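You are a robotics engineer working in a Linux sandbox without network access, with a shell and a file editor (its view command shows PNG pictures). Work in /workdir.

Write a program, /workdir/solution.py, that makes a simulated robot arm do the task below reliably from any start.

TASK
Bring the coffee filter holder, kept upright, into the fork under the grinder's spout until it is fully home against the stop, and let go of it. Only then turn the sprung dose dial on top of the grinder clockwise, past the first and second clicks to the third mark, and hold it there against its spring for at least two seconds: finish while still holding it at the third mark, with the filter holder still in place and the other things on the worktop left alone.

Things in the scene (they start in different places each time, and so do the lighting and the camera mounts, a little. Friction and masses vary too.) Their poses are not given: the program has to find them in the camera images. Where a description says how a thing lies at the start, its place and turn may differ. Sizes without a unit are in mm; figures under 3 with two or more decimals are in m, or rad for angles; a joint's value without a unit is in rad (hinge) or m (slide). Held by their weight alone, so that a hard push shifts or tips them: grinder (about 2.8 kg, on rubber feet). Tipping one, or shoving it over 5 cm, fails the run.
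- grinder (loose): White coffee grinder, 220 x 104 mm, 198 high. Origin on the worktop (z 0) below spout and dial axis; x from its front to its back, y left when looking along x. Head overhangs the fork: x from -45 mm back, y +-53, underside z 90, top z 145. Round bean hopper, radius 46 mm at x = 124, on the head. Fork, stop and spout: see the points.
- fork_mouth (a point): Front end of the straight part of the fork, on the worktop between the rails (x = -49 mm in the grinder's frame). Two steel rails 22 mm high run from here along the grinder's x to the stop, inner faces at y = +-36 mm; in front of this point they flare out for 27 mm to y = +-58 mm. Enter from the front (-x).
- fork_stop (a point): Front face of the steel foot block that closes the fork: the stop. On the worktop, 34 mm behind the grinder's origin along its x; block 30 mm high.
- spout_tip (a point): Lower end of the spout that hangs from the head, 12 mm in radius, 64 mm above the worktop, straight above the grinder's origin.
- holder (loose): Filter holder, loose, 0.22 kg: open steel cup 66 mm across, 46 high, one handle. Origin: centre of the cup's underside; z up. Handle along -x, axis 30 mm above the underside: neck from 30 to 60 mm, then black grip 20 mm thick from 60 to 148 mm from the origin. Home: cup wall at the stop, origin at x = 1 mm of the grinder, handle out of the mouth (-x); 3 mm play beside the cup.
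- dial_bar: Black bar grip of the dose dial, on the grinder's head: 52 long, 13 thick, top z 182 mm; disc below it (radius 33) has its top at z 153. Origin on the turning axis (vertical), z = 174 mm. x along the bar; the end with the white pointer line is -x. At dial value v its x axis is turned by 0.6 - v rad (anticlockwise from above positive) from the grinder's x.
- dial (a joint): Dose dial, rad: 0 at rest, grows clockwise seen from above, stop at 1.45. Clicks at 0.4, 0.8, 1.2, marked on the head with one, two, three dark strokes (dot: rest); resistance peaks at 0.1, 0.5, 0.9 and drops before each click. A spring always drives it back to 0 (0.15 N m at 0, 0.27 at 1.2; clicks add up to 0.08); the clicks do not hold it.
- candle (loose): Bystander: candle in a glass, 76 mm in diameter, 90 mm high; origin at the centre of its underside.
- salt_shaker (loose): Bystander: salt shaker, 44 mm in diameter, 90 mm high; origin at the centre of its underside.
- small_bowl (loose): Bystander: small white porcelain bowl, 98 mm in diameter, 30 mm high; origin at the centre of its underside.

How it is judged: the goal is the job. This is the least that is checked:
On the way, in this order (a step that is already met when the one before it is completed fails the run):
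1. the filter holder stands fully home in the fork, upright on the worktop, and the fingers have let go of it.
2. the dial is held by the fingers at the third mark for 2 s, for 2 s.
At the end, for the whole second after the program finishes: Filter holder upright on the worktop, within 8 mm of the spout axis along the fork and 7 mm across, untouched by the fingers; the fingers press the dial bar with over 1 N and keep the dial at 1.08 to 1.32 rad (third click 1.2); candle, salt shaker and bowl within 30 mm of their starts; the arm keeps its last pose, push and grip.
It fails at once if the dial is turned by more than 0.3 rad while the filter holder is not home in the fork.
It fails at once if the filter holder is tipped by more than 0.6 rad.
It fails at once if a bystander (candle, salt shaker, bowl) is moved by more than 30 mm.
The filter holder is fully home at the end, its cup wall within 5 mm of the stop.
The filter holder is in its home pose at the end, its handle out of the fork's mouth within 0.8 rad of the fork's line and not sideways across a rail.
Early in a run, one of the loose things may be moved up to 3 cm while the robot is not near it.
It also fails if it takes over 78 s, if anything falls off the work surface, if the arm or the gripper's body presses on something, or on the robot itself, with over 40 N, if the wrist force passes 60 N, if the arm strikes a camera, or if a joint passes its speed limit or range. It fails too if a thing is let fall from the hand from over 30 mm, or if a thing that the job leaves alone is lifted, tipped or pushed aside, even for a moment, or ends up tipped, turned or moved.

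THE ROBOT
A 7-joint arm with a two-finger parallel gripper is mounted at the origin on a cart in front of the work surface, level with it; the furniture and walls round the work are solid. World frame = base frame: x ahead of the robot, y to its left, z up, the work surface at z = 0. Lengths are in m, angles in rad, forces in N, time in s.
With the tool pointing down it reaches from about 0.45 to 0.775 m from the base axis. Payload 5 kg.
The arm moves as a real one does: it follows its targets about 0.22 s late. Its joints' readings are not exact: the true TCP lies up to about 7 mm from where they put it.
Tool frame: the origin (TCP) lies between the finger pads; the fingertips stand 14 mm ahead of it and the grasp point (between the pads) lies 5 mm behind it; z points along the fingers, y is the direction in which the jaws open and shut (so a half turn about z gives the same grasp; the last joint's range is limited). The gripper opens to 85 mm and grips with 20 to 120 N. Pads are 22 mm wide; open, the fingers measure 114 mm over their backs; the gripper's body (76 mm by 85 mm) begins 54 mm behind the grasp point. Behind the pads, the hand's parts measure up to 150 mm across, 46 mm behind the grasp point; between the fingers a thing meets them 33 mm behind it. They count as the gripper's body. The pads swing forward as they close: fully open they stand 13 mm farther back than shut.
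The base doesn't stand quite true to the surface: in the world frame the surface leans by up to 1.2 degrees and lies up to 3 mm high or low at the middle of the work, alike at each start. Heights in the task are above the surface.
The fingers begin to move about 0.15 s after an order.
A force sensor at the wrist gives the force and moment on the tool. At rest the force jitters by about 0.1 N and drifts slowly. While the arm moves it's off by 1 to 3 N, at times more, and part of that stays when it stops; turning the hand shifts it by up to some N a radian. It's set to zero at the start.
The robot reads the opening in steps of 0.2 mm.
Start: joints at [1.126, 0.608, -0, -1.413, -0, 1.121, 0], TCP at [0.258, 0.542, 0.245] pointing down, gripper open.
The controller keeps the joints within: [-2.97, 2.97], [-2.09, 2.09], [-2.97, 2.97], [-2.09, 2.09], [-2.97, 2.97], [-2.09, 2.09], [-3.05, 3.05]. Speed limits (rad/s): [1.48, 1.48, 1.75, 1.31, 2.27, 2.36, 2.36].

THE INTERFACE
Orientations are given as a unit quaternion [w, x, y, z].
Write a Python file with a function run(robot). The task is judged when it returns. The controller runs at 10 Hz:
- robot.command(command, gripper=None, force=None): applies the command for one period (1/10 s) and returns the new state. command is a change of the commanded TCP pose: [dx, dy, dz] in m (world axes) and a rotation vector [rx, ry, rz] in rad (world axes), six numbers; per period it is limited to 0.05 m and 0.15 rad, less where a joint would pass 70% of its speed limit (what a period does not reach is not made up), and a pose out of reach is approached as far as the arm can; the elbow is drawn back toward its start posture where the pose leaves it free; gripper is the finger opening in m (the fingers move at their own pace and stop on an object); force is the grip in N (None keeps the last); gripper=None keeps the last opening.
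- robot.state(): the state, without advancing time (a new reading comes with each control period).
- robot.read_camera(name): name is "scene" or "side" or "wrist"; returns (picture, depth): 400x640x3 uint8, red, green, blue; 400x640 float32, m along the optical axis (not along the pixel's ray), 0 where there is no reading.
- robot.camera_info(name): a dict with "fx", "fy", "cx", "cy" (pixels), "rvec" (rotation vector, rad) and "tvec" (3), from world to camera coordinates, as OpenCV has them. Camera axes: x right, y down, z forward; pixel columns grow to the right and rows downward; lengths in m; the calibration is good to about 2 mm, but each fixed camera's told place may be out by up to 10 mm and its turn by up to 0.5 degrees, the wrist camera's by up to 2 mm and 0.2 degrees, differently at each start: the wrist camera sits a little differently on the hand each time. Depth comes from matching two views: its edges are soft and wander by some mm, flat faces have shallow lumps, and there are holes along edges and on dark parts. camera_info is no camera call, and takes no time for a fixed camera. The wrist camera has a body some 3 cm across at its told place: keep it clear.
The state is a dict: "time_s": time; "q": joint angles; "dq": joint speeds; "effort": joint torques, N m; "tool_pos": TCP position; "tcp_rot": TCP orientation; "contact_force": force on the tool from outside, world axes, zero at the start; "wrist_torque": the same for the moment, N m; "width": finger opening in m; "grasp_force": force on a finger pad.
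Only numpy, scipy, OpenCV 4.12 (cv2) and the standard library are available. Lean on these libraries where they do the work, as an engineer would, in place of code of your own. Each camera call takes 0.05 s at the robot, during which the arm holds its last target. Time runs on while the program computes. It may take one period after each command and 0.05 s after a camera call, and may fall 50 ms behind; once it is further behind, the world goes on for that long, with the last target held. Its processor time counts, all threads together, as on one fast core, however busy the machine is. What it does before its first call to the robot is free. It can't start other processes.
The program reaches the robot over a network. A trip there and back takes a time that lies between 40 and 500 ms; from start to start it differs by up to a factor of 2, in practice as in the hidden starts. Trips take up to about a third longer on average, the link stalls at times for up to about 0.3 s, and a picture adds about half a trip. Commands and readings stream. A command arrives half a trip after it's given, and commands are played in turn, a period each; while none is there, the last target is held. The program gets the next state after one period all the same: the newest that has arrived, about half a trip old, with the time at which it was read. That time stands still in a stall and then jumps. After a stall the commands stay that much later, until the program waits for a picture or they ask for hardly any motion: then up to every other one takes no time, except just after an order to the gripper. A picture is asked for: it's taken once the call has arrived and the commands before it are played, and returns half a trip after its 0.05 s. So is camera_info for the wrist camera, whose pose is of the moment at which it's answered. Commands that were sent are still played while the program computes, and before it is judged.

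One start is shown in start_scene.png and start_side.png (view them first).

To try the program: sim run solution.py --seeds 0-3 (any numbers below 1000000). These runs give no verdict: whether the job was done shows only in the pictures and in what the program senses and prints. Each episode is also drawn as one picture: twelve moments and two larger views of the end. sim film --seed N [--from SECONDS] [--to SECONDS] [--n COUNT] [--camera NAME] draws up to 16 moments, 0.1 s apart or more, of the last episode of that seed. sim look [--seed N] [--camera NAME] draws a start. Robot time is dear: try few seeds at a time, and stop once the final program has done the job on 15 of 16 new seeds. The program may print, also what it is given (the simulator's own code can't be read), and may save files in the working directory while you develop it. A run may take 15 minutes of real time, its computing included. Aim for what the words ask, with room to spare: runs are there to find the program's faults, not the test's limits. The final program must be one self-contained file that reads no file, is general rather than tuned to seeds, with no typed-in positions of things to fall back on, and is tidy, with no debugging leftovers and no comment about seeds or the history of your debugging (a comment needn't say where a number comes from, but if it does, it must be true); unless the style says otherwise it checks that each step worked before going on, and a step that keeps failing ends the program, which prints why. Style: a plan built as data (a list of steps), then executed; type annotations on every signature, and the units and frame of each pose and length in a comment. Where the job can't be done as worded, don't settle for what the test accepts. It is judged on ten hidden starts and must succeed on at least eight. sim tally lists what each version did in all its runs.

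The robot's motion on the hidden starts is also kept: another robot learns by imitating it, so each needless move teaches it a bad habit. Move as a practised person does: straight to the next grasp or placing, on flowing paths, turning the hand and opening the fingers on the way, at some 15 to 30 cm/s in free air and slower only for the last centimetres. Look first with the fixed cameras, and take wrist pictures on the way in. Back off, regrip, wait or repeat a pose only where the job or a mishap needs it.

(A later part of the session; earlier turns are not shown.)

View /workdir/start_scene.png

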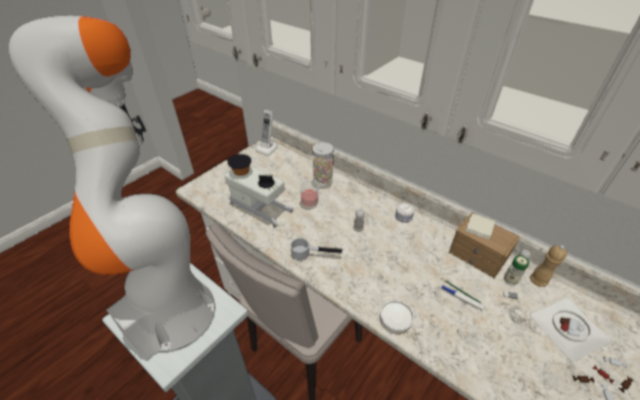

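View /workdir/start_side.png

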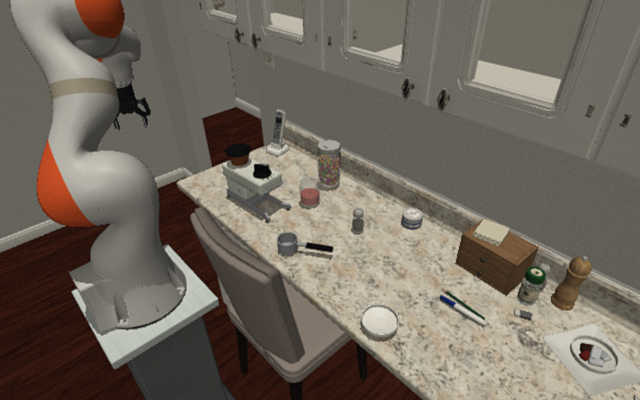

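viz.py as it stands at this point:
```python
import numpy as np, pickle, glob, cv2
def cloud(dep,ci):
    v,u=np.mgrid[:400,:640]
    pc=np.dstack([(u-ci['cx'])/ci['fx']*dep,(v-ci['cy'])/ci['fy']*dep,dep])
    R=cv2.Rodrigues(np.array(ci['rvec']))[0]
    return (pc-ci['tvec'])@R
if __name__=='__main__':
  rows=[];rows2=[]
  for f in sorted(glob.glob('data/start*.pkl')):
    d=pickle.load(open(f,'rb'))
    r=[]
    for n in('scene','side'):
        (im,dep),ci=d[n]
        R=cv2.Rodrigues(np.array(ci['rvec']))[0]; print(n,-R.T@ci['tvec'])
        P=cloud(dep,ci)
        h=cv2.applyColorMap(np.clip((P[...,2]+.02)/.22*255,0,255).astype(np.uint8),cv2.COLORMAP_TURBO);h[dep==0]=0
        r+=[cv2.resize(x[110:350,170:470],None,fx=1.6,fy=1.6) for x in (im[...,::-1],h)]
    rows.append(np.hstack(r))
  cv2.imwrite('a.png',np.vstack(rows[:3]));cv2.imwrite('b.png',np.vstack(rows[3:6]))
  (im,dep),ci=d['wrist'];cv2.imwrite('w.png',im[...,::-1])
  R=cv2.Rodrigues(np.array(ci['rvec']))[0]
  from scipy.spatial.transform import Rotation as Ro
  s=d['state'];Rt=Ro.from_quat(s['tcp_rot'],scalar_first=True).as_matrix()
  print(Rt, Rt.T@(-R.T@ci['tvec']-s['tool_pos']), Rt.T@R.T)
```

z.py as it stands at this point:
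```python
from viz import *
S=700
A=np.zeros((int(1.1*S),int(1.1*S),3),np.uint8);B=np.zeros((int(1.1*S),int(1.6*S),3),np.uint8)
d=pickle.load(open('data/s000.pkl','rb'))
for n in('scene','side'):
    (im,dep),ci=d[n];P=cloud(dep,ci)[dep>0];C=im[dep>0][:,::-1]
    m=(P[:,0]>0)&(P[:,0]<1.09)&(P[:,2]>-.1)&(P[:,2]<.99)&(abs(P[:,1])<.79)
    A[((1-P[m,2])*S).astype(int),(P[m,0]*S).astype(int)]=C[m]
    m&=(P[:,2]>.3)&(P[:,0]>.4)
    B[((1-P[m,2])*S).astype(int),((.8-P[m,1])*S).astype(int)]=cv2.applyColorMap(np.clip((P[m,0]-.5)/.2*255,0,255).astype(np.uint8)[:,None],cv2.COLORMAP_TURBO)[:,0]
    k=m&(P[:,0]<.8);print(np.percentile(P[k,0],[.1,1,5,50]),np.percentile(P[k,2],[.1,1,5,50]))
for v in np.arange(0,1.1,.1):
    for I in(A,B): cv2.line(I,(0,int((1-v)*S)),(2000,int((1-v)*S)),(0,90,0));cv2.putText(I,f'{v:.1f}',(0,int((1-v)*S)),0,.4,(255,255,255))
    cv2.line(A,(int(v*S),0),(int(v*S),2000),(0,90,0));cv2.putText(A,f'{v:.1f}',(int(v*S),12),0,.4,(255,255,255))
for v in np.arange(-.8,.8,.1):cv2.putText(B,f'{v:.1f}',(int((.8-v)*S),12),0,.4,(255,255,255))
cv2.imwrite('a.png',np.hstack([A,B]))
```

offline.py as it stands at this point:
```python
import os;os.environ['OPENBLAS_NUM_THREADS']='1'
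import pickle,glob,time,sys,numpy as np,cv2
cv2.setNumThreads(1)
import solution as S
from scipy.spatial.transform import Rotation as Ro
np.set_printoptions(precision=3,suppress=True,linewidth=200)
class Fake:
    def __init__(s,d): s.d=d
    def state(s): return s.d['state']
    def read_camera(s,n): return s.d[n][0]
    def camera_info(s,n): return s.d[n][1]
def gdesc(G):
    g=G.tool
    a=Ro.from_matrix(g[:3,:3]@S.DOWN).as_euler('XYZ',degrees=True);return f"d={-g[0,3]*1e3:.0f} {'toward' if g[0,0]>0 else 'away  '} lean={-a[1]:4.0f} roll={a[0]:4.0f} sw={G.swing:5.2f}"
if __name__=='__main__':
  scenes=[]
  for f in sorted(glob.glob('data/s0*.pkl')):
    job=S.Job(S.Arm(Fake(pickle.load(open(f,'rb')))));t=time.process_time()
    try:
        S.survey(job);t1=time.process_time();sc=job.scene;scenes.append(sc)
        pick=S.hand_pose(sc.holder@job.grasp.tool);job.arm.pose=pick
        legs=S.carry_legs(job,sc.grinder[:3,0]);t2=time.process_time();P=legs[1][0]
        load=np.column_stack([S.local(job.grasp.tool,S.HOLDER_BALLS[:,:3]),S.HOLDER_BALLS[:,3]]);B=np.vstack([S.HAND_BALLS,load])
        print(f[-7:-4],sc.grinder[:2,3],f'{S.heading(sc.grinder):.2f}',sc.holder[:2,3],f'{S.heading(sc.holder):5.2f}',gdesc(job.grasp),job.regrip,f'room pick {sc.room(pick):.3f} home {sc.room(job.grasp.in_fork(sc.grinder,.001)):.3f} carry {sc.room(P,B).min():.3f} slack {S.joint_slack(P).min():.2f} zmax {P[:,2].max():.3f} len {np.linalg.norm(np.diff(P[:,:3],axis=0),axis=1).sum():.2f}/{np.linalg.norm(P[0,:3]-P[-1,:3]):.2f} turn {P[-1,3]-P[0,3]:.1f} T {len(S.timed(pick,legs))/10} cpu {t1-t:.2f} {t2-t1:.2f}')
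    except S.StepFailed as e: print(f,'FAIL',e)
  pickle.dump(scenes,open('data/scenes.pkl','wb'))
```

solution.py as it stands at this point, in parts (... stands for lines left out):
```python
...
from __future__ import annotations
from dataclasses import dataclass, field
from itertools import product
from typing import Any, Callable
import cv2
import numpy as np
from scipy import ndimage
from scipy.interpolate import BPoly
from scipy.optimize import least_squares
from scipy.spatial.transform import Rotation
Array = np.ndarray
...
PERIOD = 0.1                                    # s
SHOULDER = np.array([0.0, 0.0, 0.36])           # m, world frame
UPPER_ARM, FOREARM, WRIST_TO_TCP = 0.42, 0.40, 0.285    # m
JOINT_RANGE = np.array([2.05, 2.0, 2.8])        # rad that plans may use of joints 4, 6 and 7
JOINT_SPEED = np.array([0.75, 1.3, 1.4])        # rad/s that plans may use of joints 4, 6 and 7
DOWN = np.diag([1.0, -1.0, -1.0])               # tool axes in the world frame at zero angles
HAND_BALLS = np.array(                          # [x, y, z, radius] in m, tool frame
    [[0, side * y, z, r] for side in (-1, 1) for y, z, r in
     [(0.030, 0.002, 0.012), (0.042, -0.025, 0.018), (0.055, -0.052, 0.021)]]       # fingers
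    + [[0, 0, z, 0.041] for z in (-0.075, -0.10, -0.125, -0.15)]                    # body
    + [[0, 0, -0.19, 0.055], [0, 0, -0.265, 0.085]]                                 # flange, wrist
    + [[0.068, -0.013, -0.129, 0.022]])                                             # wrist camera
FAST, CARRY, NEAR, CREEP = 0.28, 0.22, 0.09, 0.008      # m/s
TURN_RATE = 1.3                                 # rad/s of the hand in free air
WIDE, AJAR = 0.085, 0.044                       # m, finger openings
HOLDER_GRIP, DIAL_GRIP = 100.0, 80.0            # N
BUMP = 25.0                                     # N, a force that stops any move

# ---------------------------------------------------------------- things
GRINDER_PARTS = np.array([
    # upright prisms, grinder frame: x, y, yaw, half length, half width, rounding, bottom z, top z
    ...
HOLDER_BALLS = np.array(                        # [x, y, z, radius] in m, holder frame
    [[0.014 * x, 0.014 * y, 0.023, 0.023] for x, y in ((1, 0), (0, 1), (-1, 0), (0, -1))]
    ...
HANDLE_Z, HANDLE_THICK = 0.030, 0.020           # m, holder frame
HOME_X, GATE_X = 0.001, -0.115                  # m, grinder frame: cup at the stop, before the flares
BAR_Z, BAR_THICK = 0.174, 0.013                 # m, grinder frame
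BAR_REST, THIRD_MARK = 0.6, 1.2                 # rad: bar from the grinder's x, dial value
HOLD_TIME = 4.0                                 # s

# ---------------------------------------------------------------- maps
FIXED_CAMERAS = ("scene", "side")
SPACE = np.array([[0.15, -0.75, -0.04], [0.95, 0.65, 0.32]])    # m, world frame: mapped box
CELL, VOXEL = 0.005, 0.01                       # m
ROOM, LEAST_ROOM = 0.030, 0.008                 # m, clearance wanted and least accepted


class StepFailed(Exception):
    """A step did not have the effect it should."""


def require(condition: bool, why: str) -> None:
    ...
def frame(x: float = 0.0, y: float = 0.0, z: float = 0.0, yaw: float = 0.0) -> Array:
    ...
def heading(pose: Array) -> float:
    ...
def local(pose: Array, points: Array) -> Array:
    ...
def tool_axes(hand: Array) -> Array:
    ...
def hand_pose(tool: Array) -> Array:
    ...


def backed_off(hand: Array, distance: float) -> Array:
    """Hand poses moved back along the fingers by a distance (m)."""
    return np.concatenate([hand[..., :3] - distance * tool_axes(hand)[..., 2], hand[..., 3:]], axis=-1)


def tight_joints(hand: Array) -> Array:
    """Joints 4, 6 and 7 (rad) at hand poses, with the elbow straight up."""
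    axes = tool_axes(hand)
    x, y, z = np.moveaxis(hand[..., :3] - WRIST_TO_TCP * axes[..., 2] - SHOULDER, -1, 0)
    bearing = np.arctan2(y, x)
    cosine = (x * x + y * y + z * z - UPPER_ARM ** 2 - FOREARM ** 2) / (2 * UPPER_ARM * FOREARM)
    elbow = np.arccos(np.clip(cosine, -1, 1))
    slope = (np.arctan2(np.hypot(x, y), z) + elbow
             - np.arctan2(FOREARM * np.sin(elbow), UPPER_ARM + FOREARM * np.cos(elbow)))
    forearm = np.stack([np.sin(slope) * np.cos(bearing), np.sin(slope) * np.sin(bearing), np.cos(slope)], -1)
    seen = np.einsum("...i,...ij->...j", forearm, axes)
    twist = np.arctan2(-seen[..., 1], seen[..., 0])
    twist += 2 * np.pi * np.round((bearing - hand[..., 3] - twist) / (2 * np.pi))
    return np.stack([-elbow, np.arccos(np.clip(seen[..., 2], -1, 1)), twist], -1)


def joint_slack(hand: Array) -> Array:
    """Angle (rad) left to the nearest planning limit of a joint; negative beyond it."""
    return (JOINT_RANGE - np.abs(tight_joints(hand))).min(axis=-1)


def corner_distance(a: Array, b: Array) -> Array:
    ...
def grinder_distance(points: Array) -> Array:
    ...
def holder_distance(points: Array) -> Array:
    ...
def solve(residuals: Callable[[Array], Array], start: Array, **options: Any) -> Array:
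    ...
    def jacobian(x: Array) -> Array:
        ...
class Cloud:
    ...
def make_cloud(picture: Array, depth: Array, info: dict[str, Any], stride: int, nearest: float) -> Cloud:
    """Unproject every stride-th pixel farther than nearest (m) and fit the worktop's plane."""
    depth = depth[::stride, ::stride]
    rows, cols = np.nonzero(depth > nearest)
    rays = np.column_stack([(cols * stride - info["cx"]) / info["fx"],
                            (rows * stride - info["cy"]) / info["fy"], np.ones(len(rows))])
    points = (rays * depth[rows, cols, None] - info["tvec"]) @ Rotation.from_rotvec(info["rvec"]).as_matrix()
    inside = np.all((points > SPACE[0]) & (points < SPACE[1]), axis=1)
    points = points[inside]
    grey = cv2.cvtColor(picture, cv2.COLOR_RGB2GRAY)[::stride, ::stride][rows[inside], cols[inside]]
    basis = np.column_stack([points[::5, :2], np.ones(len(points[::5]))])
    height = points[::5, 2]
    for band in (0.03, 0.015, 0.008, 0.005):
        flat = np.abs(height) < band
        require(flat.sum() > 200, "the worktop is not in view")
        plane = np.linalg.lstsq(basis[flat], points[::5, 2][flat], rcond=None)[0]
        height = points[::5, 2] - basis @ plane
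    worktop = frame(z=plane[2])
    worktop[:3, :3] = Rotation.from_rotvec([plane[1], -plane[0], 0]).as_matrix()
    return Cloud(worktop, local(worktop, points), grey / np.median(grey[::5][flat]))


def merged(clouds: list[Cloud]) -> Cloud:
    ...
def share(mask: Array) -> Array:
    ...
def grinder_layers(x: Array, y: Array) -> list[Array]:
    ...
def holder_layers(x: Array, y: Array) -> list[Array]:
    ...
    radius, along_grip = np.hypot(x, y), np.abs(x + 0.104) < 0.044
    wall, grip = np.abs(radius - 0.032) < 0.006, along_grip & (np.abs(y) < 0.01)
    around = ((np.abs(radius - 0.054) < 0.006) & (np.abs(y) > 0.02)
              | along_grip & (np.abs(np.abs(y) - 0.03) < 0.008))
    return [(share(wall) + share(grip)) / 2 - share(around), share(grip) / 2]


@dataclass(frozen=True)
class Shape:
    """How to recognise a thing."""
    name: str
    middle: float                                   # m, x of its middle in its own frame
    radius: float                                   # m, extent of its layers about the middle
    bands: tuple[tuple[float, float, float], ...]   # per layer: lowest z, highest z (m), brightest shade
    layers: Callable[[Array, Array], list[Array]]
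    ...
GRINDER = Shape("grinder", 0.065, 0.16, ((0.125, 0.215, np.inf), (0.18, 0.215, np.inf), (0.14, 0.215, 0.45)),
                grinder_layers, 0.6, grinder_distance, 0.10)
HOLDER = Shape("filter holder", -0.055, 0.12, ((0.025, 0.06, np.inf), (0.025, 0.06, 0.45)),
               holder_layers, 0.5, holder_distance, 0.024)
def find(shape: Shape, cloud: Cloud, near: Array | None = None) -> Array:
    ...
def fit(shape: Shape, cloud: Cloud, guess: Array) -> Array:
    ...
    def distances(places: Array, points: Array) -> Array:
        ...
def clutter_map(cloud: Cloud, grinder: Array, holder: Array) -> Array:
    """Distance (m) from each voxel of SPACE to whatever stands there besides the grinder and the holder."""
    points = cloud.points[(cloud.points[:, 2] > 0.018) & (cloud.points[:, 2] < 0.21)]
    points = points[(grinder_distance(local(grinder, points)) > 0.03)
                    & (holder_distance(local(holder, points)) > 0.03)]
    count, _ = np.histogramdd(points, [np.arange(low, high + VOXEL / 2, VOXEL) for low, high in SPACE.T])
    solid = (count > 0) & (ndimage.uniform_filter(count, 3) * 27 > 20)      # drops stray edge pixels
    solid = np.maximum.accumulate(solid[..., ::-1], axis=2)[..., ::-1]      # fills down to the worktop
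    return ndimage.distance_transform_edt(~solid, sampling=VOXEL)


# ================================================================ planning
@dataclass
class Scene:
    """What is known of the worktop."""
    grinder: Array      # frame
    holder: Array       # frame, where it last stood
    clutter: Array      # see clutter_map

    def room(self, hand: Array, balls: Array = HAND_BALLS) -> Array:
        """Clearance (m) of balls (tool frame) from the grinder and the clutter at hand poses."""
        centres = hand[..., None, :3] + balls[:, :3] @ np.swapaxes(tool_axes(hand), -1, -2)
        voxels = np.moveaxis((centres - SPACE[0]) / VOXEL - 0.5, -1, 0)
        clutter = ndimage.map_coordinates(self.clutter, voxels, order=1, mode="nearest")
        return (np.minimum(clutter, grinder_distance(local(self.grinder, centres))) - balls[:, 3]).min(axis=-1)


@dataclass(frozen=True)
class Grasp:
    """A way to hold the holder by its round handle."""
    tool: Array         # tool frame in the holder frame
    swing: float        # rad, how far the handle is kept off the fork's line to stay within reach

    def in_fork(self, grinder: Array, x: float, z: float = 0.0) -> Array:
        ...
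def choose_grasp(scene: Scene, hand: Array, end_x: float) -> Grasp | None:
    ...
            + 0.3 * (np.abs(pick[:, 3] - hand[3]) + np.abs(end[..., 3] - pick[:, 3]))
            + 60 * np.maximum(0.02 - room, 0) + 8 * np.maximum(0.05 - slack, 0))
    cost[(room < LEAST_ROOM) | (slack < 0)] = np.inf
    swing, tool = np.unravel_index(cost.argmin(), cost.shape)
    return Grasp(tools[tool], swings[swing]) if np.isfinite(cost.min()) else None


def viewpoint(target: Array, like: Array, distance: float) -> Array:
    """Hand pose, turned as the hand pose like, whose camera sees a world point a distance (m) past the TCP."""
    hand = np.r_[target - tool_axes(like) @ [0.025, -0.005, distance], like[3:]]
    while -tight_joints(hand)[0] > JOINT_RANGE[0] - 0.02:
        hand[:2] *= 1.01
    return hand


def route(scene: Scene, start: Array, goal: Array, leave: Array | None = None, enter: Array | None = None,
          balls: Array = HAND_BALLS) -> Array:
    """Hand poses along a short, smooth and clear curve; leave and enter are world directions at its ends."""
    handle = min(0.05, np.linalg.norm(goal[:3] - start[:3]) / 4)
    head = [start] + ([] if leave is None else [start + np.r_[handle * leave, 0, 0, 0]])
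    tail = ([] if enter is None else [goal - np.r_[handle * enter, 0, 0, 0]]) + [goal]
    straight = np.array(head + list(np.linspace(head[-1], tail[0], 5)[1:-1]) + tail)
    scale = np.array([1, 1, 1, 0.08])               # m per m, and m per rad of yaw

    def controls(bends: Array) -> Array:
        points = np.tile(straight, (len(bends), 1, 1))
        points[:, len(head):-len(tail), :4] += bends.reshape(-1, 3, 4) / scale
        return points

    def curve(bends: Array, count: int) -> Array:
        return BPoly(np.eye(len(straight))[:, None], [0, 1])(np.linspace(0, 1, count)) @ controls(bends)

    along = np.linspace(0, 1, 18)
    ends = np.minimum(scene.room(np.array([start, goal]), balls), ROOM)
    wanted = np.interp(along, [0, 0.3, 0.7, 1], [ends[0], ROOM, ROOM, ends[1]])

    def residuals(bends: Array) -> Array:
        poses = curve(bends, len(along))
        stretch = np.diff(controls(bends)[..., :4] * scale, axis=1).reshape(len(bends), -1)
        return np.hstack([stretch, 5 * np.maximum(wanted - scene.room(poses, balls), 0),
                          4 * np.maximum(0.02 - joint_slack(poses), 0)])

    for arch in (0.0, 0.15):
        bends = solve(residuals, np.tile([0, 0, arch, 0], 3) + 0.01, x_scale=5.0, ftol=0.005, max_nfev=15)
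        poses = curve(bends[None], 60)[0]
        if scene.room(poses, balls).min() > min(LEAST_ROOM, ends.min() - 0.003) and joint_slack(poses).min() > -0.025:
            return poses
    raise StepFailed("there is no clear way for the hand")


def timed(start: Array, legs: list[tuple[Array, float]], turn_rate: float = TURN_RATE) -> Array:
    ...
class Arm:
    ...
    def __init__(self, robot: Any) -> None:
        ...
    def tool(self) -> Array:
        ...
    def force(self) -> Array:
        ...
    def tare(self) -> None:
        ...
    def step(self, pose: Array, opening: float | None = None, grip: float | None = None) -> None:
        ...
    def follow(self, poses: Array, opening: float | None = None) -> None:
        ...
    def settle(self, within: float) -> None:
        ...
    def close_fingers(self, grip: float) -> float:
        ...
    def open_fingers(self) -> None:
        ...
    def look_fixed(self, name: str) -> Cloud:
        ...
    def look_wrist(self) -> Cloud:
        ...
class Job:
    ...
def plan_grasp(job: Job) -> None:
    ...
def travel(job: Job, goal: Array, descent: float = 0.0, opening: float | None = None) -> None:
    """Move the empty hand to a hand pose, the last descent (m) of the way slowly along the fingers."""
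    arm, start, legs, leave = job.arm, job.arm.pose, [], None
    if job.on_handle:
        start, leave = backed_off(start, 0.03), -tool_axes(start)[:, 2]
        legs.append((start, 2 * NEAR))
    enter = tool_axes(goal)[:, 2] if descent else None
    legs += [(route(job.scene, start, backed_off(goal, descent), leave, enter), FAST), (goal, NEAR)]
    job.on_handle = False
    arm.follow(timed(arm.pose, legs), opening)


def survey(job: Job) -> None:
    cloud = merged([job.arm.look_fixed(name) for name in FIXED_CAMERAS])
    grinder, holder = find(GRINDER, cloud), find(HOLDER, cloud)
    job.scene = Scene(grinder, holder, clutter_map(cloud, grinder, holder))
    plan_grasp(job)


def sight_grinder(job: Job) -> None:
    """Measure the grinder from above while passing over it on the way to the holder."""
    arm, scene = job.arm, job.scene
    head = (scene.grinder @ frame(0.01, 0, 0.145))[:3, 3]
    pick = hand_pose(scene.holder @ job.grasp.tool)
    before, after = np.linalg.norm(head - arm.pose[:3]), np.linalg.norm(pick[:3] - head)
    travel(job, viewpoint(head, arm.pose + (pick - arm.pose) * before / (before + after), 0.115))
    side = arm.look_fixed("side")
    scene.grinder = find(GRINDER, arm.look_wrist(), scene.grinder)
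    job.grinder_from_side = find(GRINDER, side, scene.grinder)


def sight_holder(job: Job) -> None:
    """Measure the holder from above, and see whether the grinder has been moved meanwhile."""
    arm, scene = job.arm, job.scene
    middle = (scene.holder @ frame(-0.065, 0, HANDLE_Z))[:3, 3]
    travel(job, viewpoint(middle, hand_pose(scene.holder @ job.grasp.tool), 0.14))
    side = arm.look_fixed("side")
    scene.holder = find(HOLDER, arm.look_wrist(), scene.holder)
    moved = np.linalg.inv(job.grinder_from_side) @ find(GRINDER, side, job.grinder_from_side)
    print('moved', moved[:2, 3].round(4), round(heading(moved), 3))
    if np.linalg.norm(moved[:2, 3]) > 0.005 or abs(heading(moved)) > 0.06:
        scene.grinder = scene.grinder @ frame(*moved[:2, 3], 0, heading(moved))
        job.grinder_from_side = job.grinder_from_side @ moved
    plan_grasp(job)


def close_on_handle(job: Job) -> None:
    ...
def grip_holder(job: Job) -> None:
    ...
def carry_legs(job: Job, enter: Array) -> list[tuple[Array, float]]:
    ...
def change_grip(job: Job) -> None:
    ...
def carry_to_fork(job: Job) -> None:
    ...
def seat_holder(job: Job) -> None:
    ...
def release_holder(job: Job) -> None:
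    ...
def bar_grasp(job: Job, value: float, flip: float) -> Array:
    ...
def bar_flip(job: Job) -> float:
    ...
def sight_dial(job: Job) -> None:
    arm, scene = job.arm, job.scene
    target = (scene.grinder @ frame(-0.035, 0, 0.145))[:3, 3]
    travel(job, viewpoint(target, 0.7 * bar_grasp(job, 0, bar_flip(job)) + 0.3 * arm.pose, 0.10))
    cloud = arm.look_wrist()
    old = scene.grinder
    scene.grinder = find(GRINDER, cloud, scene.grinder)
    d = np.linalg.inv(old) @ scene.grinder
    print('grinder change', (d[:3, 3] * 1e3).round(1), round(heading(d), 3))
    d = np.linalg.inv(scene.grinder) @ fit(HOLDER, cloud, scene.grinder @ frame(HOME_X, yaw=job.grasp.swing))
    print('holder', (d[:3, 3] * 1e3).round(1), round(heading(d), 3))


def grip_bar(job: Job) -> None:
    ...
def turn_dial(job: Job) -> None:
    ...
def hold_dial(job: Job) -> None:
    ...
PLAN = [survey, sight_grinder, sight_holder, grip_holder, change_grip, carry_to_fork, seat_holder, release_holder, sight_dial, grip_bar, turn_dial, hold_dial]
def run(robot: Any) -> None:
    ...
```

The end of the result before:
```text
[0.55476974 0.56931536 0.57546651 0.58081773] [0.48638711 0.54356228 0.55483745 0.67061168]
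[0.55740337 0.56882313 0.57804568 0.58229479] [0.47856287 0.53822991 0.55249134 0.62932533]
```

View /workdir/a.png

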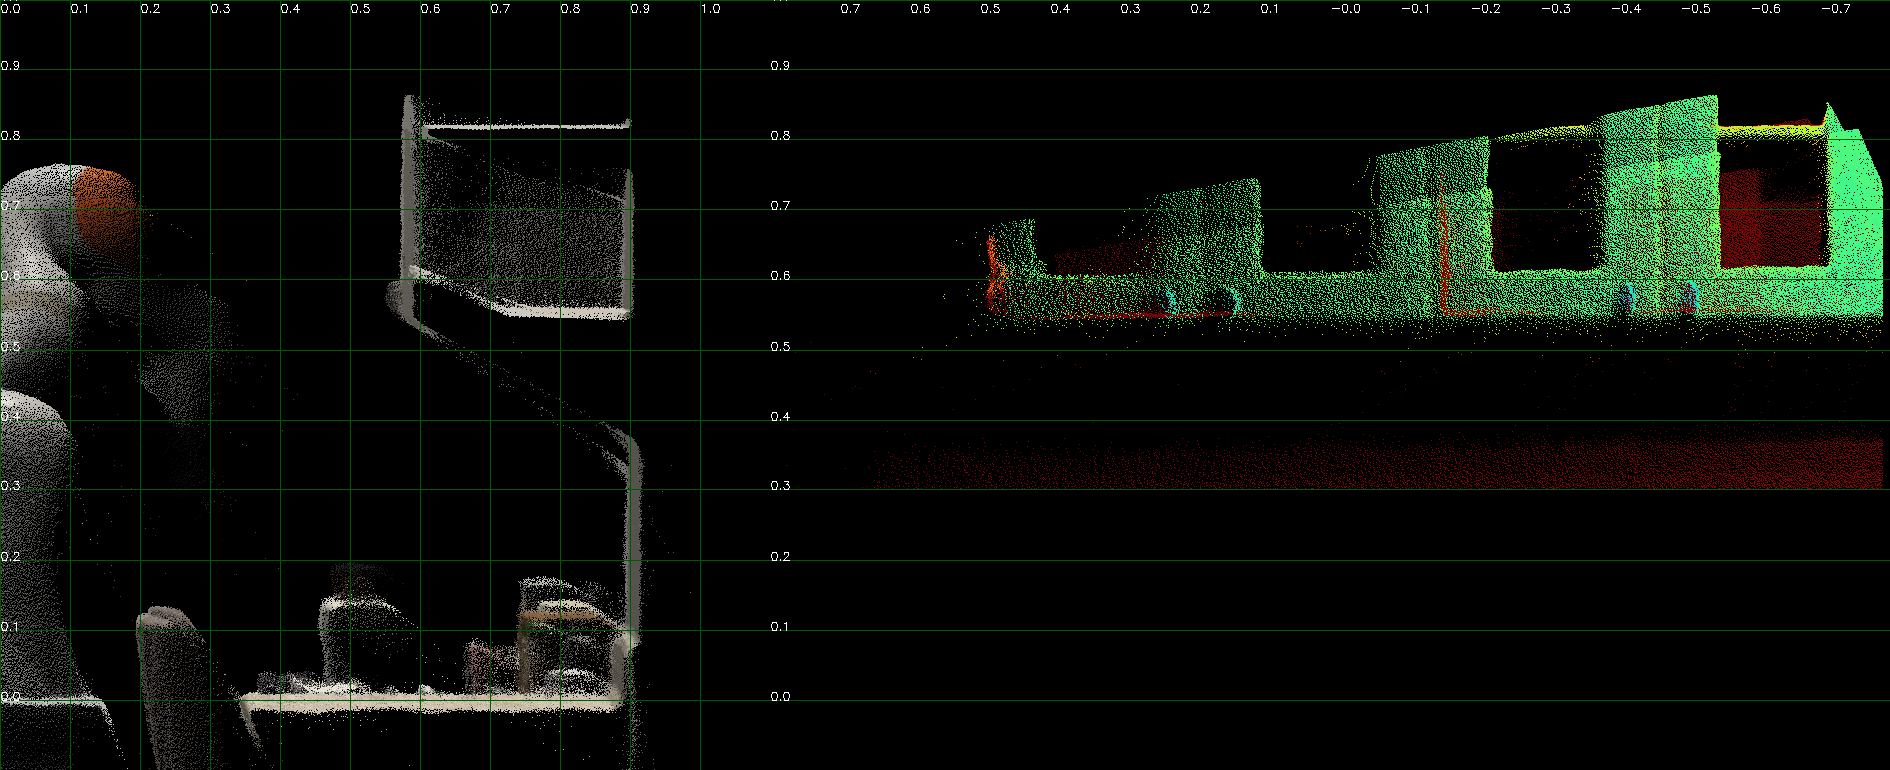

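```bash
cd /workdir; cat > z.py <<'E'
from viz import *
from scipy.spatial.transform import Rotation as Ro
import solution as S
def fk(q):
    R=np.eye(3);p=np.array([0,0,.36]);out=[]
    for ax,a,l in zip('zyzyzyz',q*[1,1,1,-1,1,1,1],[0,0,.42,0,.4,0,0]):
        R=R@Ro.from_euler(ax,a).as_matrix();p=p+R[:,2]*l;out.append((R,p))
    return out
K=1500;ims=[np.zeros((600,600,3),np.uint8) for _ in range(6)]
for f in sorted(glob.glob('data/e_*.pkl')):
    d=pickle.load(open(f,'rb'))
    for k in 'h':
        q=d['s'+k]['q'];F=fk(q);print(q.round(2),F[6][1].round(3),(F[6][1]+.2853*F[6][0][:,2]-d['s'+k]['tool_pos']).round(4))
        for n in('scene','side'):
            (im,dep),ci=d['f'+k][n];P=cloud(dep,ci)
            ok=(dep>0)&(cv2.dilate(dep,np.ones((3,3)))-cv2.erode(dep,np.ones((3,3)))<.03)
            P=P[ok];C=im[ok][:,::-1]
            for j,b in((5,0),(4,3)):
                L=(P-F[j][1])@F[j][0];m=(abs(L)<.195).all(1)&(P[:,0]<.55)
                for i,(u,v) in enumerate(((0,2),(1,2),(0,1))):
                    ims[b+i][(300+L[m,v]*K).astype(int),(300+L[m,u]*K).astype(int)]=np.clip(C[m].astype(int)+50,0,255)
for I in ims:
    for r in(.06,.08,.1):cv2.circle(I,(300,300),int(r*K),(0,140,0))
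cv2.imwrite('a.png',np.vstack([np.hstack(ims[:3]),np.hstack(ims[3:])]))
for f in sorted(glob.glob('data/e_*.pkl')):
    d=pickle.load(open(f,'rb'));print('passed with wrist at',fk(d['sg']['q'])[6][1].round(3))
E
python3 z.py
```

View /workdir/a.png

```text
[-0.51  0.66 -0.05 -1.54  0.04  0.94 -1.97] [ 0.497 -0.302  0.455] [-0.      0.      0.0001]
[-0.33  0.44 -0.1  -1.92  0.06  0.78 -1.69] [ 0.421 -0.187  0.455] [-0.      0.      0.0001]
[-0.19  0.47 -0.05 -1.88  0.03  0.8  -1.82] [ 0.463 -0.107  0.455] [-0.      0.      0.0001]
[-0.43  0.55 -0.16 -1.75  0.11  0.85  0.41] [ 0.44  -0.27   0.455] [-0.      0.      0.0001]
passed with wrist at [0.474 0.095 0.545]
passed with wrist at [0.497 0.156 0.545]
passed with wrist at [ 0.457 -0.031  0.545]
passed with wrist at [0.444 0.082 0.545]
```

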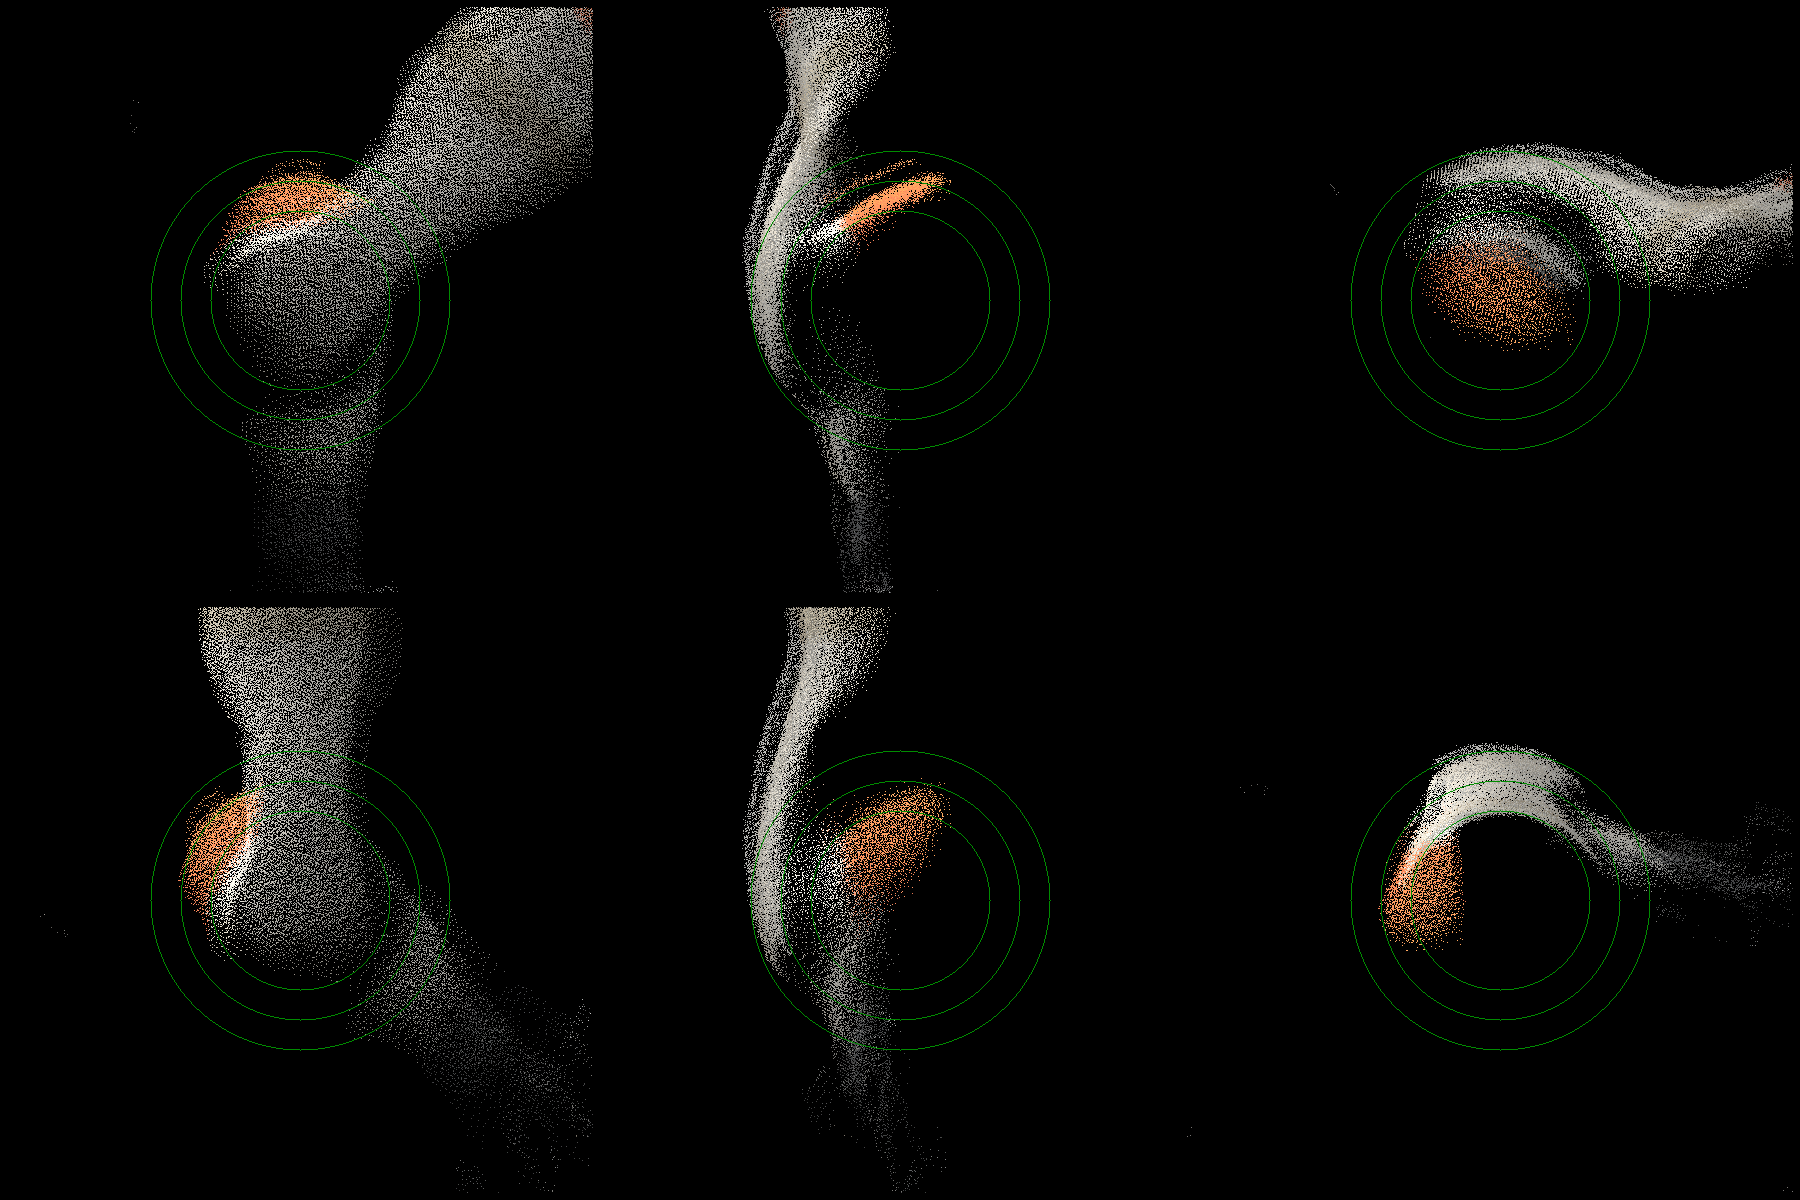

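```bash
cd /workdir; python3 - <<'E'
s=open('solution.py').read()
def rep(a,b,n=1):
    global s
    assert s.count(a)>=1,a
    s=s.replace(a,b)
def between(a,b,new):
    global s
    i=s.index(a);j=s.index(b,i);s=s[:i]+new+s[j:]
rep("""    + [[0, 0, -0.19, 0.055], [0, 0, -0.265, 0.085]]                                 # flange, wrist
""","""    + [[0, 0, -0.19, 0.055], [0, 0, -WRIST_TO_TCP, 0.085]]                          # flange, wrist
""")
rep("FAST, CARRY","FOREARM_BALLS = np.array([[0.0, 0.085], [0.07, 0.07], [0.14, 0.07]])    # m: back from the wrist, radius\nFAST, CARRY")
between("def tight_joints","def joint_slack",'''def forearm(hand: Array) -> tuple[Array, Array, Array]:
    """Wrist centre (m), forearm direction (world frame) and elbow bend (rad) at hand poses, elbow up."""
    wrist = backed_off(hand, WRIST_TO_TCP)[..., :3]
    x, y, z = np.moveaxis(wrist - SHOULDER, -1, 0)
    out = np.hypot(x, y)
    bend = np.arccos(np.clip((out ** 2 + z ** 2 - UPPER_ARM ** 2 - FOREARM ** 2) / (2 * UPPER_ARM * FOREARM), -1, 1))
    slope = np.arctan2(out, z) + bend - np.arctan2(FOREARM * np.sin(bend), UPPER_ARM + FOREARM * np.cos(bend))
    return wrist, np.stack([np.sin(slope) * x / out, np.sin(slope) * y / out, np.cos(slope)], -1), bend


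def tight_joints(hand: Array) -> Array:
    """Joints 4, 6 and 7 (rad) at hand poses: the ones whose limits matter here."""
    wrist, direction, bend = forearm(hand)
    seen = np.einsum("...i,...ij->...j", direction, tool_axes(hand))
    twist = np.arctan2(-seen[..., 1], seen[..., 0])
    twist += 2 * np.pi * np.round((np.arctan2(wrist[..., 1], wrist[..., 0]) - hand[..., 3] - twist) / (2 * np.pi))
    return np.stack([-bend, np.arccos(np.clip(seen[..., 2], -1, 1)), twist], -1)


''')
rep("""    inside = np.all((points > SPACE[0]) & (points < SPACE[1]), axis=1)
""","""    inside = np.all(points > SPACE[0], axis=1) & np.all(points[:, :2] < SPACE[1, :2], axis=1)
""")
rep("""# ================================================================ planning""","""def cabinet_edge(cloud: Cloud) -> Array:
    \"\"\"x and z (m, world frame) of the lower front edge of the wall cabinets, their knobs included.\"\"\"
    x, _, z = cloud.points.T
    overhead = (z > SPACE[1, 2]) & (x > 0.4) & (x < 0.8)
    if overhead.sum() < 1000:
        return np.full(2, 10.0)
    return np.array([np.median(x[overhead]) - KNOBS, np.percentile(z[overhead], 3)])


# ================================================================ planning""")
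rep("ROOM, LEAST_ROOM =","KNOBS = 0.03                                    # m, how far the knobs stand out from the cabinet doors\nROOM, LEAST_ROOM =")
rep("""    clutter: Array      # see clutter_map
""","""    clutter: Array      # see clutter_map
    cabinet: Array      # see cabinet_edge
""")
between('''        """Clearance (m) of balls''',"@dataclass(frozen=True)\nclass Grasp",'''        """Clearance (m) at hand poses of the forearm and of balls (tool frame) from all but the holder."""
        centres = hand[..., None, :3] + balls[:, :3] @ np.swapaxes(tool_axes(hand), -1, -2)
        voxels = np.moveaxis((centres - SPACE[0]) / VOXEL - 0.5, -1, 0)
        clutter = ndimage.map_coordinates(self.clutter, voxels, order=1, mode="nearest")
        below = np.minimum(clutter, grinder_distance(local(self.grinder, centres))) - balls[:, 3]
        wrist, direction, _ = forearm(hand)
        gaps = self.cabinet - (wrist[..., None, :] - FOREARM_BALLS[:, :1] * direction[..., None, :])[..., ::2]
        above = corner_distance(gaps[..., 0], gaps[..., 1]) - FOREARM_BALLS[:, 1]
        return np.minimum(below.min(axis=-1), above.min(axis=-1))


''')
between("def viewpoint","def route",'''def ducked(scene: Scene, hand: Array, pivot: Array) -> Array:
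    """A hand pose, tilted about a world point as far as it takes to clear the cabinets and stay in reach."""
    tilts = np.radians(np.arange(-30, 31, 2))
    turns = Rotation.from_euler("y", tilts[:, None]).as_matrix()
    tools = np.tile(np.eye(4), (len(tilts), 1, 1))
    tools[:, :3, :3], tools[:, :3, 3] = turns @ tool_axes(hand), pivot + turns @ (hand[:3] - pivot)
    poses = hand_pose(tools)
    cost = np.abs(tilts) + 30 * np.maximum(0.015 - scene.room(poses), 0) + 30 * np.maximum(0.02 - joint_slack(poses), 0)
    return poses[cost.argmin()]


def viewpoint(scene: Scene, target: Array, like: Array, distance: float) -> Array:
    """Hand pose, turned much as the pose like, whose camera sees a world point a distance (m) past the TCP."""
    return ducked(scene, np.r_[target - tool_axes(like) @ [0.025, -0.005, distance], like[3:]], target)


''')
rep("viewpoint(head","viewpoint(scene, head");rep("viewpoint(middle","viewpoint(scene, middle");rep("viewpoint(target,","viewpoint(scene, target,")
rep("0.3 * arm.pose, 0.10)","0.3 * arm.pose, 0.085)");rep('2, 0.17)','2, 0.165)')
between("    along = np.linspace(0, 1, 18)","    def residuals(bends",'''    along = np.linspace(0, 1, 18)
    ends = scene.room(np.array([start, goal]), balls)
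    gain = 0.3 * np.linalg.norm((goal - start)[:4] * scale)
    wanted = np.minimum(ROOM, np.minimum(ends[0] + gain * along, ends[1] + gain * (1 - along)))

''')
rep("""    legs += [(route(job.scene, start, backed_off(goal, descent), leave, enter), FAST), (goal, NEAR)]
""","""    above = backed_off(goal, descent)
    if descent:
        above = ducked(job.scene, above, above[:3])
    legs += [(route(job.scene, start, above, leave, enter), FAST), (goal, NEAR)]
""")
rep("clutter_map(cloud, grinder, holder))","clutter_map(cloud, grinder, holder), cabinet_edge(cloud))")
open('solution.py','w').write(s)
E
cat > dry.py <<'E'
"""kinematic dry run of all free moves on recorded starts"""
from offline import *
import copy
def dry(sc,state,verbose=True):
    job=S.Job(S.Arm(Fake({'state':state})));job.scene=sc;arm=job.arm;out=[];paths=[]
    def follow(P,opening=None,**k):
        L=np.linalg.norm(np.diff(P[:,:3],axis=0),axis=1).sum()
        out.append(f"{len(P)/10:.1f}s r{sc.room(P).min()*1e3:3.0f} s{S.joint_slack(P).min():5.2f} x{L/np.linalg.norm(P[-1,:3]-arm.pose[:3]):.2f} t{np.degrees(np.hypot(*P[-1,4:])):2.0f}");arm.pose=P[-1];paths.append(P)
    arm.follow=follow;arm.look_fixed=lambda n:None;arm.look_wrist=lambda:None;arm.close_fingers=lambda g:.02;arm.open_fingers=lambda:None
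    S.find=lambda sh,c,near:near;S.fit=lambda sh,c,near:near;S.print=lambda *a:None
    S.plan_grasp(job)
    for st in(S.sight_grinder,S.sight_holder,S.grip_holder,S.change_grip,S.carry_to_fork,S.release_holder,S.sight_dial,S.grip_bar):
        try: st(job)
        except S.StepFailed as e: out.append(f'FAIL {st.__name__} {e}');break
    return out,paths
if __name__=='__main__':
    state=pickle.load(open('data/s000.pkl','rb'))['state']
    for i,sc in enumerate(pickle.load(open('data/scenes.pkl','rb'))): print(i,sc.cabinet,' | '.join(dry(sc,state)[0]))
E
python3 offline.py | grep -c False; python3 dry.py
```

```text
35
0 [0.552 0.552] 1.9s r 26 s 0.25 x0.97 t10 | 1.8s r 27 s 0.07 x0.97 t 0 | 1.2s r 81 s 0.10 x0.97 t 0 | 3.8s r 35 s 0.10 x1.16 t 0 | 1.3s r 25 s 0.20 x1.06 t 8 | 0.8s r  6 s 0.26 x0.90 t 0
1 [0.552 0.553] 2.2s r 16 s 0.16 x0.98 t 6 | 1.8s r 18 s 0.11 x0.98 t 0 | 1.2s r 47 s 0.11 x0.97 t 0 | 4.3s r 35 s 0.17 x1.19 t 0 | 1.3s r 24 s 0.14 x1.06 t 4 | 0.8s r  6 s 0.17 x0.91 t 0
2 [0.543 0.551] 2.5s r 50 s 0.02 x0.99 t16 | 0.9s r 55 s 0.02 x0.93 t20 | 1.1s r  9 s 0.02 x0.93 t20 | 4.6s r 11 s 0.02 x2.16 t20 | 0.8s r 62 s 0.11 x0.92 t 0 | 1.6s r 35 s 0.07 x1.02 t 0 | 1.3s r 16 s 0.07 x1.05 t 0 | 0.8s r  6 s 0.14 x0.93 t 0
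3 [0.552 0.553] 2.1s r 19 s 0.20 x0.98 t 6 | 2.0s r 21 s 0.12 x0.98 t 0 | 1.2s r 32 s 0.41 x0.97 t 0 | 4.1s r 35 s 0.10 x1.14 t 0 | 1.3s r 15 s 0.12 x1.05 t 2 | 0.8s r  6 s 0.22 x0.91 t 0
4 [0.545 0.553] 2.2s r 17 s 0.13 x0.98 t 2 | 1.6s r 19 s 0.10 x0.97 t 0 | 1.2s r 57 s 0.32 x0.97 t 0 | 3.5s r 35 s 0.07 x1.28 t 0 | 1.3s r 16 s 0.07 x1.05 t 0 | 0.8s r  6 s 0.16 x0.93 t 0
5 [0.55  0.551] 1.7s r 20 s 0.32 x0.97 t 2 | 2.2s r 22 s 0.06 x0.98 t 0 | 1.2s r 32 s 0.02 x0.97 t 0 | 4.7s r 31 s 0.02 x1.10 t 0 | 1.3s r 25 s 0.12 x1.05 t 0 | 0.8s r  6 s 0.28 x0.88 t 0
6 [0.553 0.553] 2.0s r 19 s 0.19 x0.98 t 2 | 1.9s r 21 s 0.11 x0.98 t 0 | 1.2s r 59 s 0.38 x0.97 t 0 | 3.2s r 35 s 0.13 x1.12 t 0 | 1.3s r 25 s 0.12 x1.06 t 2 | 0.8s r  6 s 0.20 x0.91 t 0
7 [0.543 0.552] 1.9s r 44 s 0.07 x0.97 t 7 | 1.8s r 57 s 0.02 x0.97 t14 | 1.1s r 60 s 0.05 x0.94 t14 | 2.8s r 23 s 0.05 x1.09 t14 | 1.2s r 14 s 0.08 x1.00 t 4 | 0.9s r  6 s 0.10 x0.98 t 0
8 [0.554 0.553] 1.8s r 40 s 0.06 x0.97 t 7 | 2.2s r 48 s 0.02 x1.00 t16 | 1.0s r 15 s 0.06 x0.91 t16 | 3.0s r 17 s 0.05 x1.07 t16 | 1.1s r 23 s 0.06 x0.99 t 4 | 0.9s r  6 s 0.16 x0.99 t 0
9 [0.543 0.553] 2.0s r 27 s 0.20 x0.98 t 7 | 2.0s r 29 s 0.04 x0.98 t 8 | 1.1s r 44 s 0.04 x0.95 t 8 | 4.6s r 23 s 0.06 x1.12 t 8 | 1.3s r 16 s 0.13 x1.06 t 2 | 0.8s r  6 s 0.19 x0.91 t 0
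10 [0.548 0.55 ] 1.9s r 24 s 0.21 x0.97 t 3 | 2.1s r 25 s 0.11 x0.98 t 6 | 1.2s r 25 s 0.42 x0.97 t 6 | 3.1s r 26 s 0.07 x1.07 t 6 | 1.3s r 24 s 0.12 x1.06 t 0 | 0.8s r  6 s 0.19 x0.89 t 0
11 [0.545 0.55 ] 2.2s r 29 s 0.10 x0.98 t 0 | 1.5s r 29 s 0.11 x0.97 t 0 | 1.1s r 65 s 0.29 x0.95 t 0 | 2.8s r 24 s 0.02 x1.20 t 0 | 1.3s r 23 s 0.02 x1.06 t 0 | 0.8s r  6 s 0.11 x0.89 t 0
12 [0.551 0.555] 1.9s r 26 s 0.21 x0.97 t 4 | 1.6s r 27 s 0.10 x0.97 t 0 | 1.2s r 43 s 0.10 x0.97 t 0 | 4.6s r 31 s 0.01 x1.12 t 0 | 1.3s r 25 s 0.06 x1.05 t 0 | 0.8s r  6 s 0.19 x0.88 t 0
13 [0.546 0.553] 1.8s r 46 s 0.18 x0.97 t 4 | 1.4s r 49 s 0.04 x0.96 t 6 | 1.1s r 73 s 0.05 x0.95 t 6 | 3.9s r 24 s 0.04 x1.67 t 6 | 1.3s r 23 s 0.10 x1.06 t 2 | 0.8s r  6 s 0.19 x0.89 t 0
14 [0.545 0.552] 2.5s r 14 s 0.10 x0.98 t 8 | 1.6s r 17 s 0.03 x0.99 t13 | 1.3s r 37 s 0.02 x1.01 t 6 | 4.6s r 35 s 0.06 x1.43 t 6 | 1.3s r 23 s 0.12 x1.05 t 6 | 0.8s r  6 s 0.14 x0.91 t 0
15 [0.546 0.552] 2.0s r 40 s 0.15 x0.98 t 3 | 1.8s r 41 s 0.02 x0.97 t 6 | 1.1s r 61 s 0.00 x0.95 t 6 | 4.4s r 24 s 0.00 x1.21 t 6 | 1.3s r 23 s 0.07 x1.06 t 2 | 0.8s r  6 s 0.14 x0.89 t 0
16 [0.552 0.553] 1.8s r 27 s 0.25 x0.97 t 6 | 2.0s r 28 s 0.13 x0.98 t 0 | 1.2s r 60 s 0.32 x0.97 t 0 | 2.9s r 35 s 0.18 x1.06 t 0 | 1.3s r 25 s 0.18 x1.06 t 6 | 0.8s r  6 s 0.25 x0.90 t 0
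17 [0.546 0.55 ] 2.2s r 37 s 0.04 x0.98 t13 | 1.8s r 30 s 0.09 x0.97 t24 | 1.0s r 88 s 0.33 x0.91 t24 | 2.5s r 24 s 0.03 x1.10 t24 | 1.2s r 16 s 0.03 x1.01 t 7 | 0.9s r  6 s 0.12 x1.00 t 0
18 [0.551 0.553] 2.0s r 22 s 0.17 x0.98 t12 | 2.2s r 25 s 0.07 x0.98 t16 | 1.0s r 66 s 0.26 x0.92 t16 | 3.0s r 33 s 0.12 x1.05 t16 | 1.2s r 17 s 0.13 x1.01 t10 | 1.0s r  6 s 0.19 x1.07 t 0
19 [0.548 0.553] 1.5s r 48 s 0.27 x0.97 t 6 | 2.4s r 47 s 0.02 x0.99 t14 | 1.0s r 68 s 0.02 x0.91 t17 | 3.9s r 25 s 0.02 x1.07 t17 | 1.2s r 20 s 0.13 x1.00 t 5 | 0.9s r  6 s 0.28 x1.02 t 0
20 [0.549 0.551] 1.8s r 39 s 0.14 x0.97 t10 | 2.6s r 30 s 0.10 x0.98 t24 | 1.0s r 56 s 0.35 x0.91 t24 | 3.2s r 24 s 0.03 x1.05 t24 | 1.2s r 17 s 0.02 x1.01 t 7 | 0.9s r  6 s 0.21 x1.00 t 0
21 [0.546 0.552] 2.3s r 24 s 0.05 x0.98 t12 | 1.3s r 26 s 0.12 x0.96 t16 | 1.0s r 74 s 0.33 x0.92 t16 | 1.8s r 33 s 0.11 x1.04 t16 | 1.2s r 14 s 0.11 x1.01 t 7 | 1.0s r  6 s 0.14 x1.09 t 0
22 [0.544 0.551] 2.3s r 24 s 0.06 x0.98 t14 | 1.3s r 25 s 0.12 x0.96 t16 | 1.0s r 61 s 0.25 x0.92 t16 | 1.9s r  5 s 0.26 x1.15 t16 | 1.2s r 26 s 0.12 x1.01 t13 | 0.9s r  6 s 0.11 x1.01 t 0
23 [0.547 0.555] 2.3s r 25 s 0.06 x0.98 t 9 | 2.2s r 20 s 0.13 x0.99 t17 | 1.0s r 28 s 0.38 x0.92 t17 | 2.9s r 34 s 0.06 x1.18 t17 | 1.2s r 16 s 0.06 x1.01 t 5 | 0.9s r  6 s 0.07 x0.99 t 0
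24 [0.545 0.553] 2.2s r 44 s 0.02 x0.98 t 4 | 1.6s r 64 s 0.02 x0.97 t 6 | 1.1s r 54 s 0.04 x0.95 t 6 | 4.1s r 24 s 0.06 x1.23 t 6 | 1.3s r 23 s 0.06 x1.06 t 2 | 0.8s r  6 s 0.03 x0.89 t 0
25 [0.548 0.552] 2.3s r 44 s 0.04 x0.98 t 4 | 1.5s r 44 s 0.07 x0.97 t 6 | 1.2s r 62 s 0.11 x0.97 t 6 | 4.6s r 35 s 0.09 x1.37 t 6 | 1.3s r 24 s 0.08 x1.05 t 2 | 0.8s r  6 s 0.05 x0.89 t 0
26 [0.545 0.553] 2.5s r 46 s 0.02 x0.98 t10 | 1.5s r 62 s 0.05 x0.97 t16 | 1.0s r 81 s 0.30 x0.92 t16 | 2.4s r 33 s 0.30 x1.12 t16 | 1.2s r 22 s 0.16 x1.01 t 7 | 0.9s r  6 s 0.14 x1.01 t 0
27 [0.55  0.553] 2.3s r 26 s 0.08 x0.98 t 9 | 1.1s r 28 s 0.11 x0.95 t 8 | 1.2s r 12 s 0.10 x0.97 t 8 | 4.2s r 15 s 0.04 x13.09 t 8 | 1.3s r 16 s 0.14 x1.06 t 4 | 0.8s r  6 s 0.18 x0.90 t 0
28 [0.543 0.551] 2.0s r 26 s 0.20 x0.98 t11 | 1.3s r 27 s 0.11 x0.96 t20 | 1.1s r 47 s 0.01 x0.98 t20 | 4.1s r 34 s 0.00 x1.96 t20 | 1.5s r 27 s-0.00 x1.11 t 6 | 0.8s r  6 s 0.12 x0.89 t 0
29 [0.556 0.553] 2.2s r 20 s 0.16 x0.98 t 4 | 1.4s r 22 s 0.14 x0.97 t 0 | 1.2s r 39 s 0.33 x0.97 t 0 | 2.2s r 35 s 0.19 x1.13 t 0 | 1.3s r 18 s 0.15 x1.05 t 4 | 0.8s r  6 s 0.19 x0.91 t 0
30 [0.556 0.553] 2.1s r 21 s 0.19 x0.98 t 2 | 1.7s r 23 s 0.08 x0.97 t 0 | 1.1s r 34 s 0.02 x0.95 t 0 | 4.3s r 24 s 0.02 x1.19 t 0 | 1.3s r 23 s 0.11 x1.06 t 0 | 0.8s r  6 s 0.17 x0.89 t 0
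31 [0.541 0.552] 2.2s r 34 s 0.02 x0.98 t14 | 1.8s r 29 s 0.08 x0.97 t25 | 1.0s r 52 s 0.41 x0.91 t25 | 2.3s r 24 s 0.06 x1.14 t25 | 1.2s r 16 s 0.06 x1.01 t 7 | 0.9s r  6 s 0.03 x1.00 t 0
32 [0.545 0.552] 2.1s r 22 s 0.15 x0.98 t 0 | 1.9s r 24 s 0.03 x0.98 t 2 | 1.2s r 21 s 0.02 x0.98 t 0 | 4.5s r 22 s 0.02 x1.22 t 0 | 1.3s r 25 s 0.02 x1.05 t 0 | 0.8s r  6 s 0.08 x0.88 t 0
33 [0.544 0.551] 1.7s r 26 s 0.26 x0.97 t 2 | 2.0s r 26 s 0.11 x0.98 t 0 | 1.1s r 48 s 0.32 x0.95 t 0 | 3.1s r 24 s 0.03 x1.09 t 0 | 1.3s r 18 s 0.11 x1.06 t 0 | 0.8s r  6 s 0.27 x0.91 t 0
34 [0.547 0.553] 2.0s r 27 s 0.19 x0.98 t10 | 1.6s r 28 s 0.08 x0.97 t 0 | 1.1s r 78 s 0.03 x0.95 t 0 | 4.1s r 24 s 0.03 x1.23 t 0 | 1.3s r 20 s 0.16 x1.07 t 6 | 0.8s r  6 s 0.22 x0.90 t 0
35 [0.548 0.553] 2.4s r 17 s 0.10 x0.98 t 0 | 2.0s r 15 s 0.13 x1.00 t 0 | 1.2s r 22 s 0.64 x0.97 t 0 | 3.7s r 35 s 0.16 x1.10 t 0 | 1.3s r 24 s 0.11 x1.04 t 0 | 0.8s r  6 s 0.10 x0.89 t 0
```

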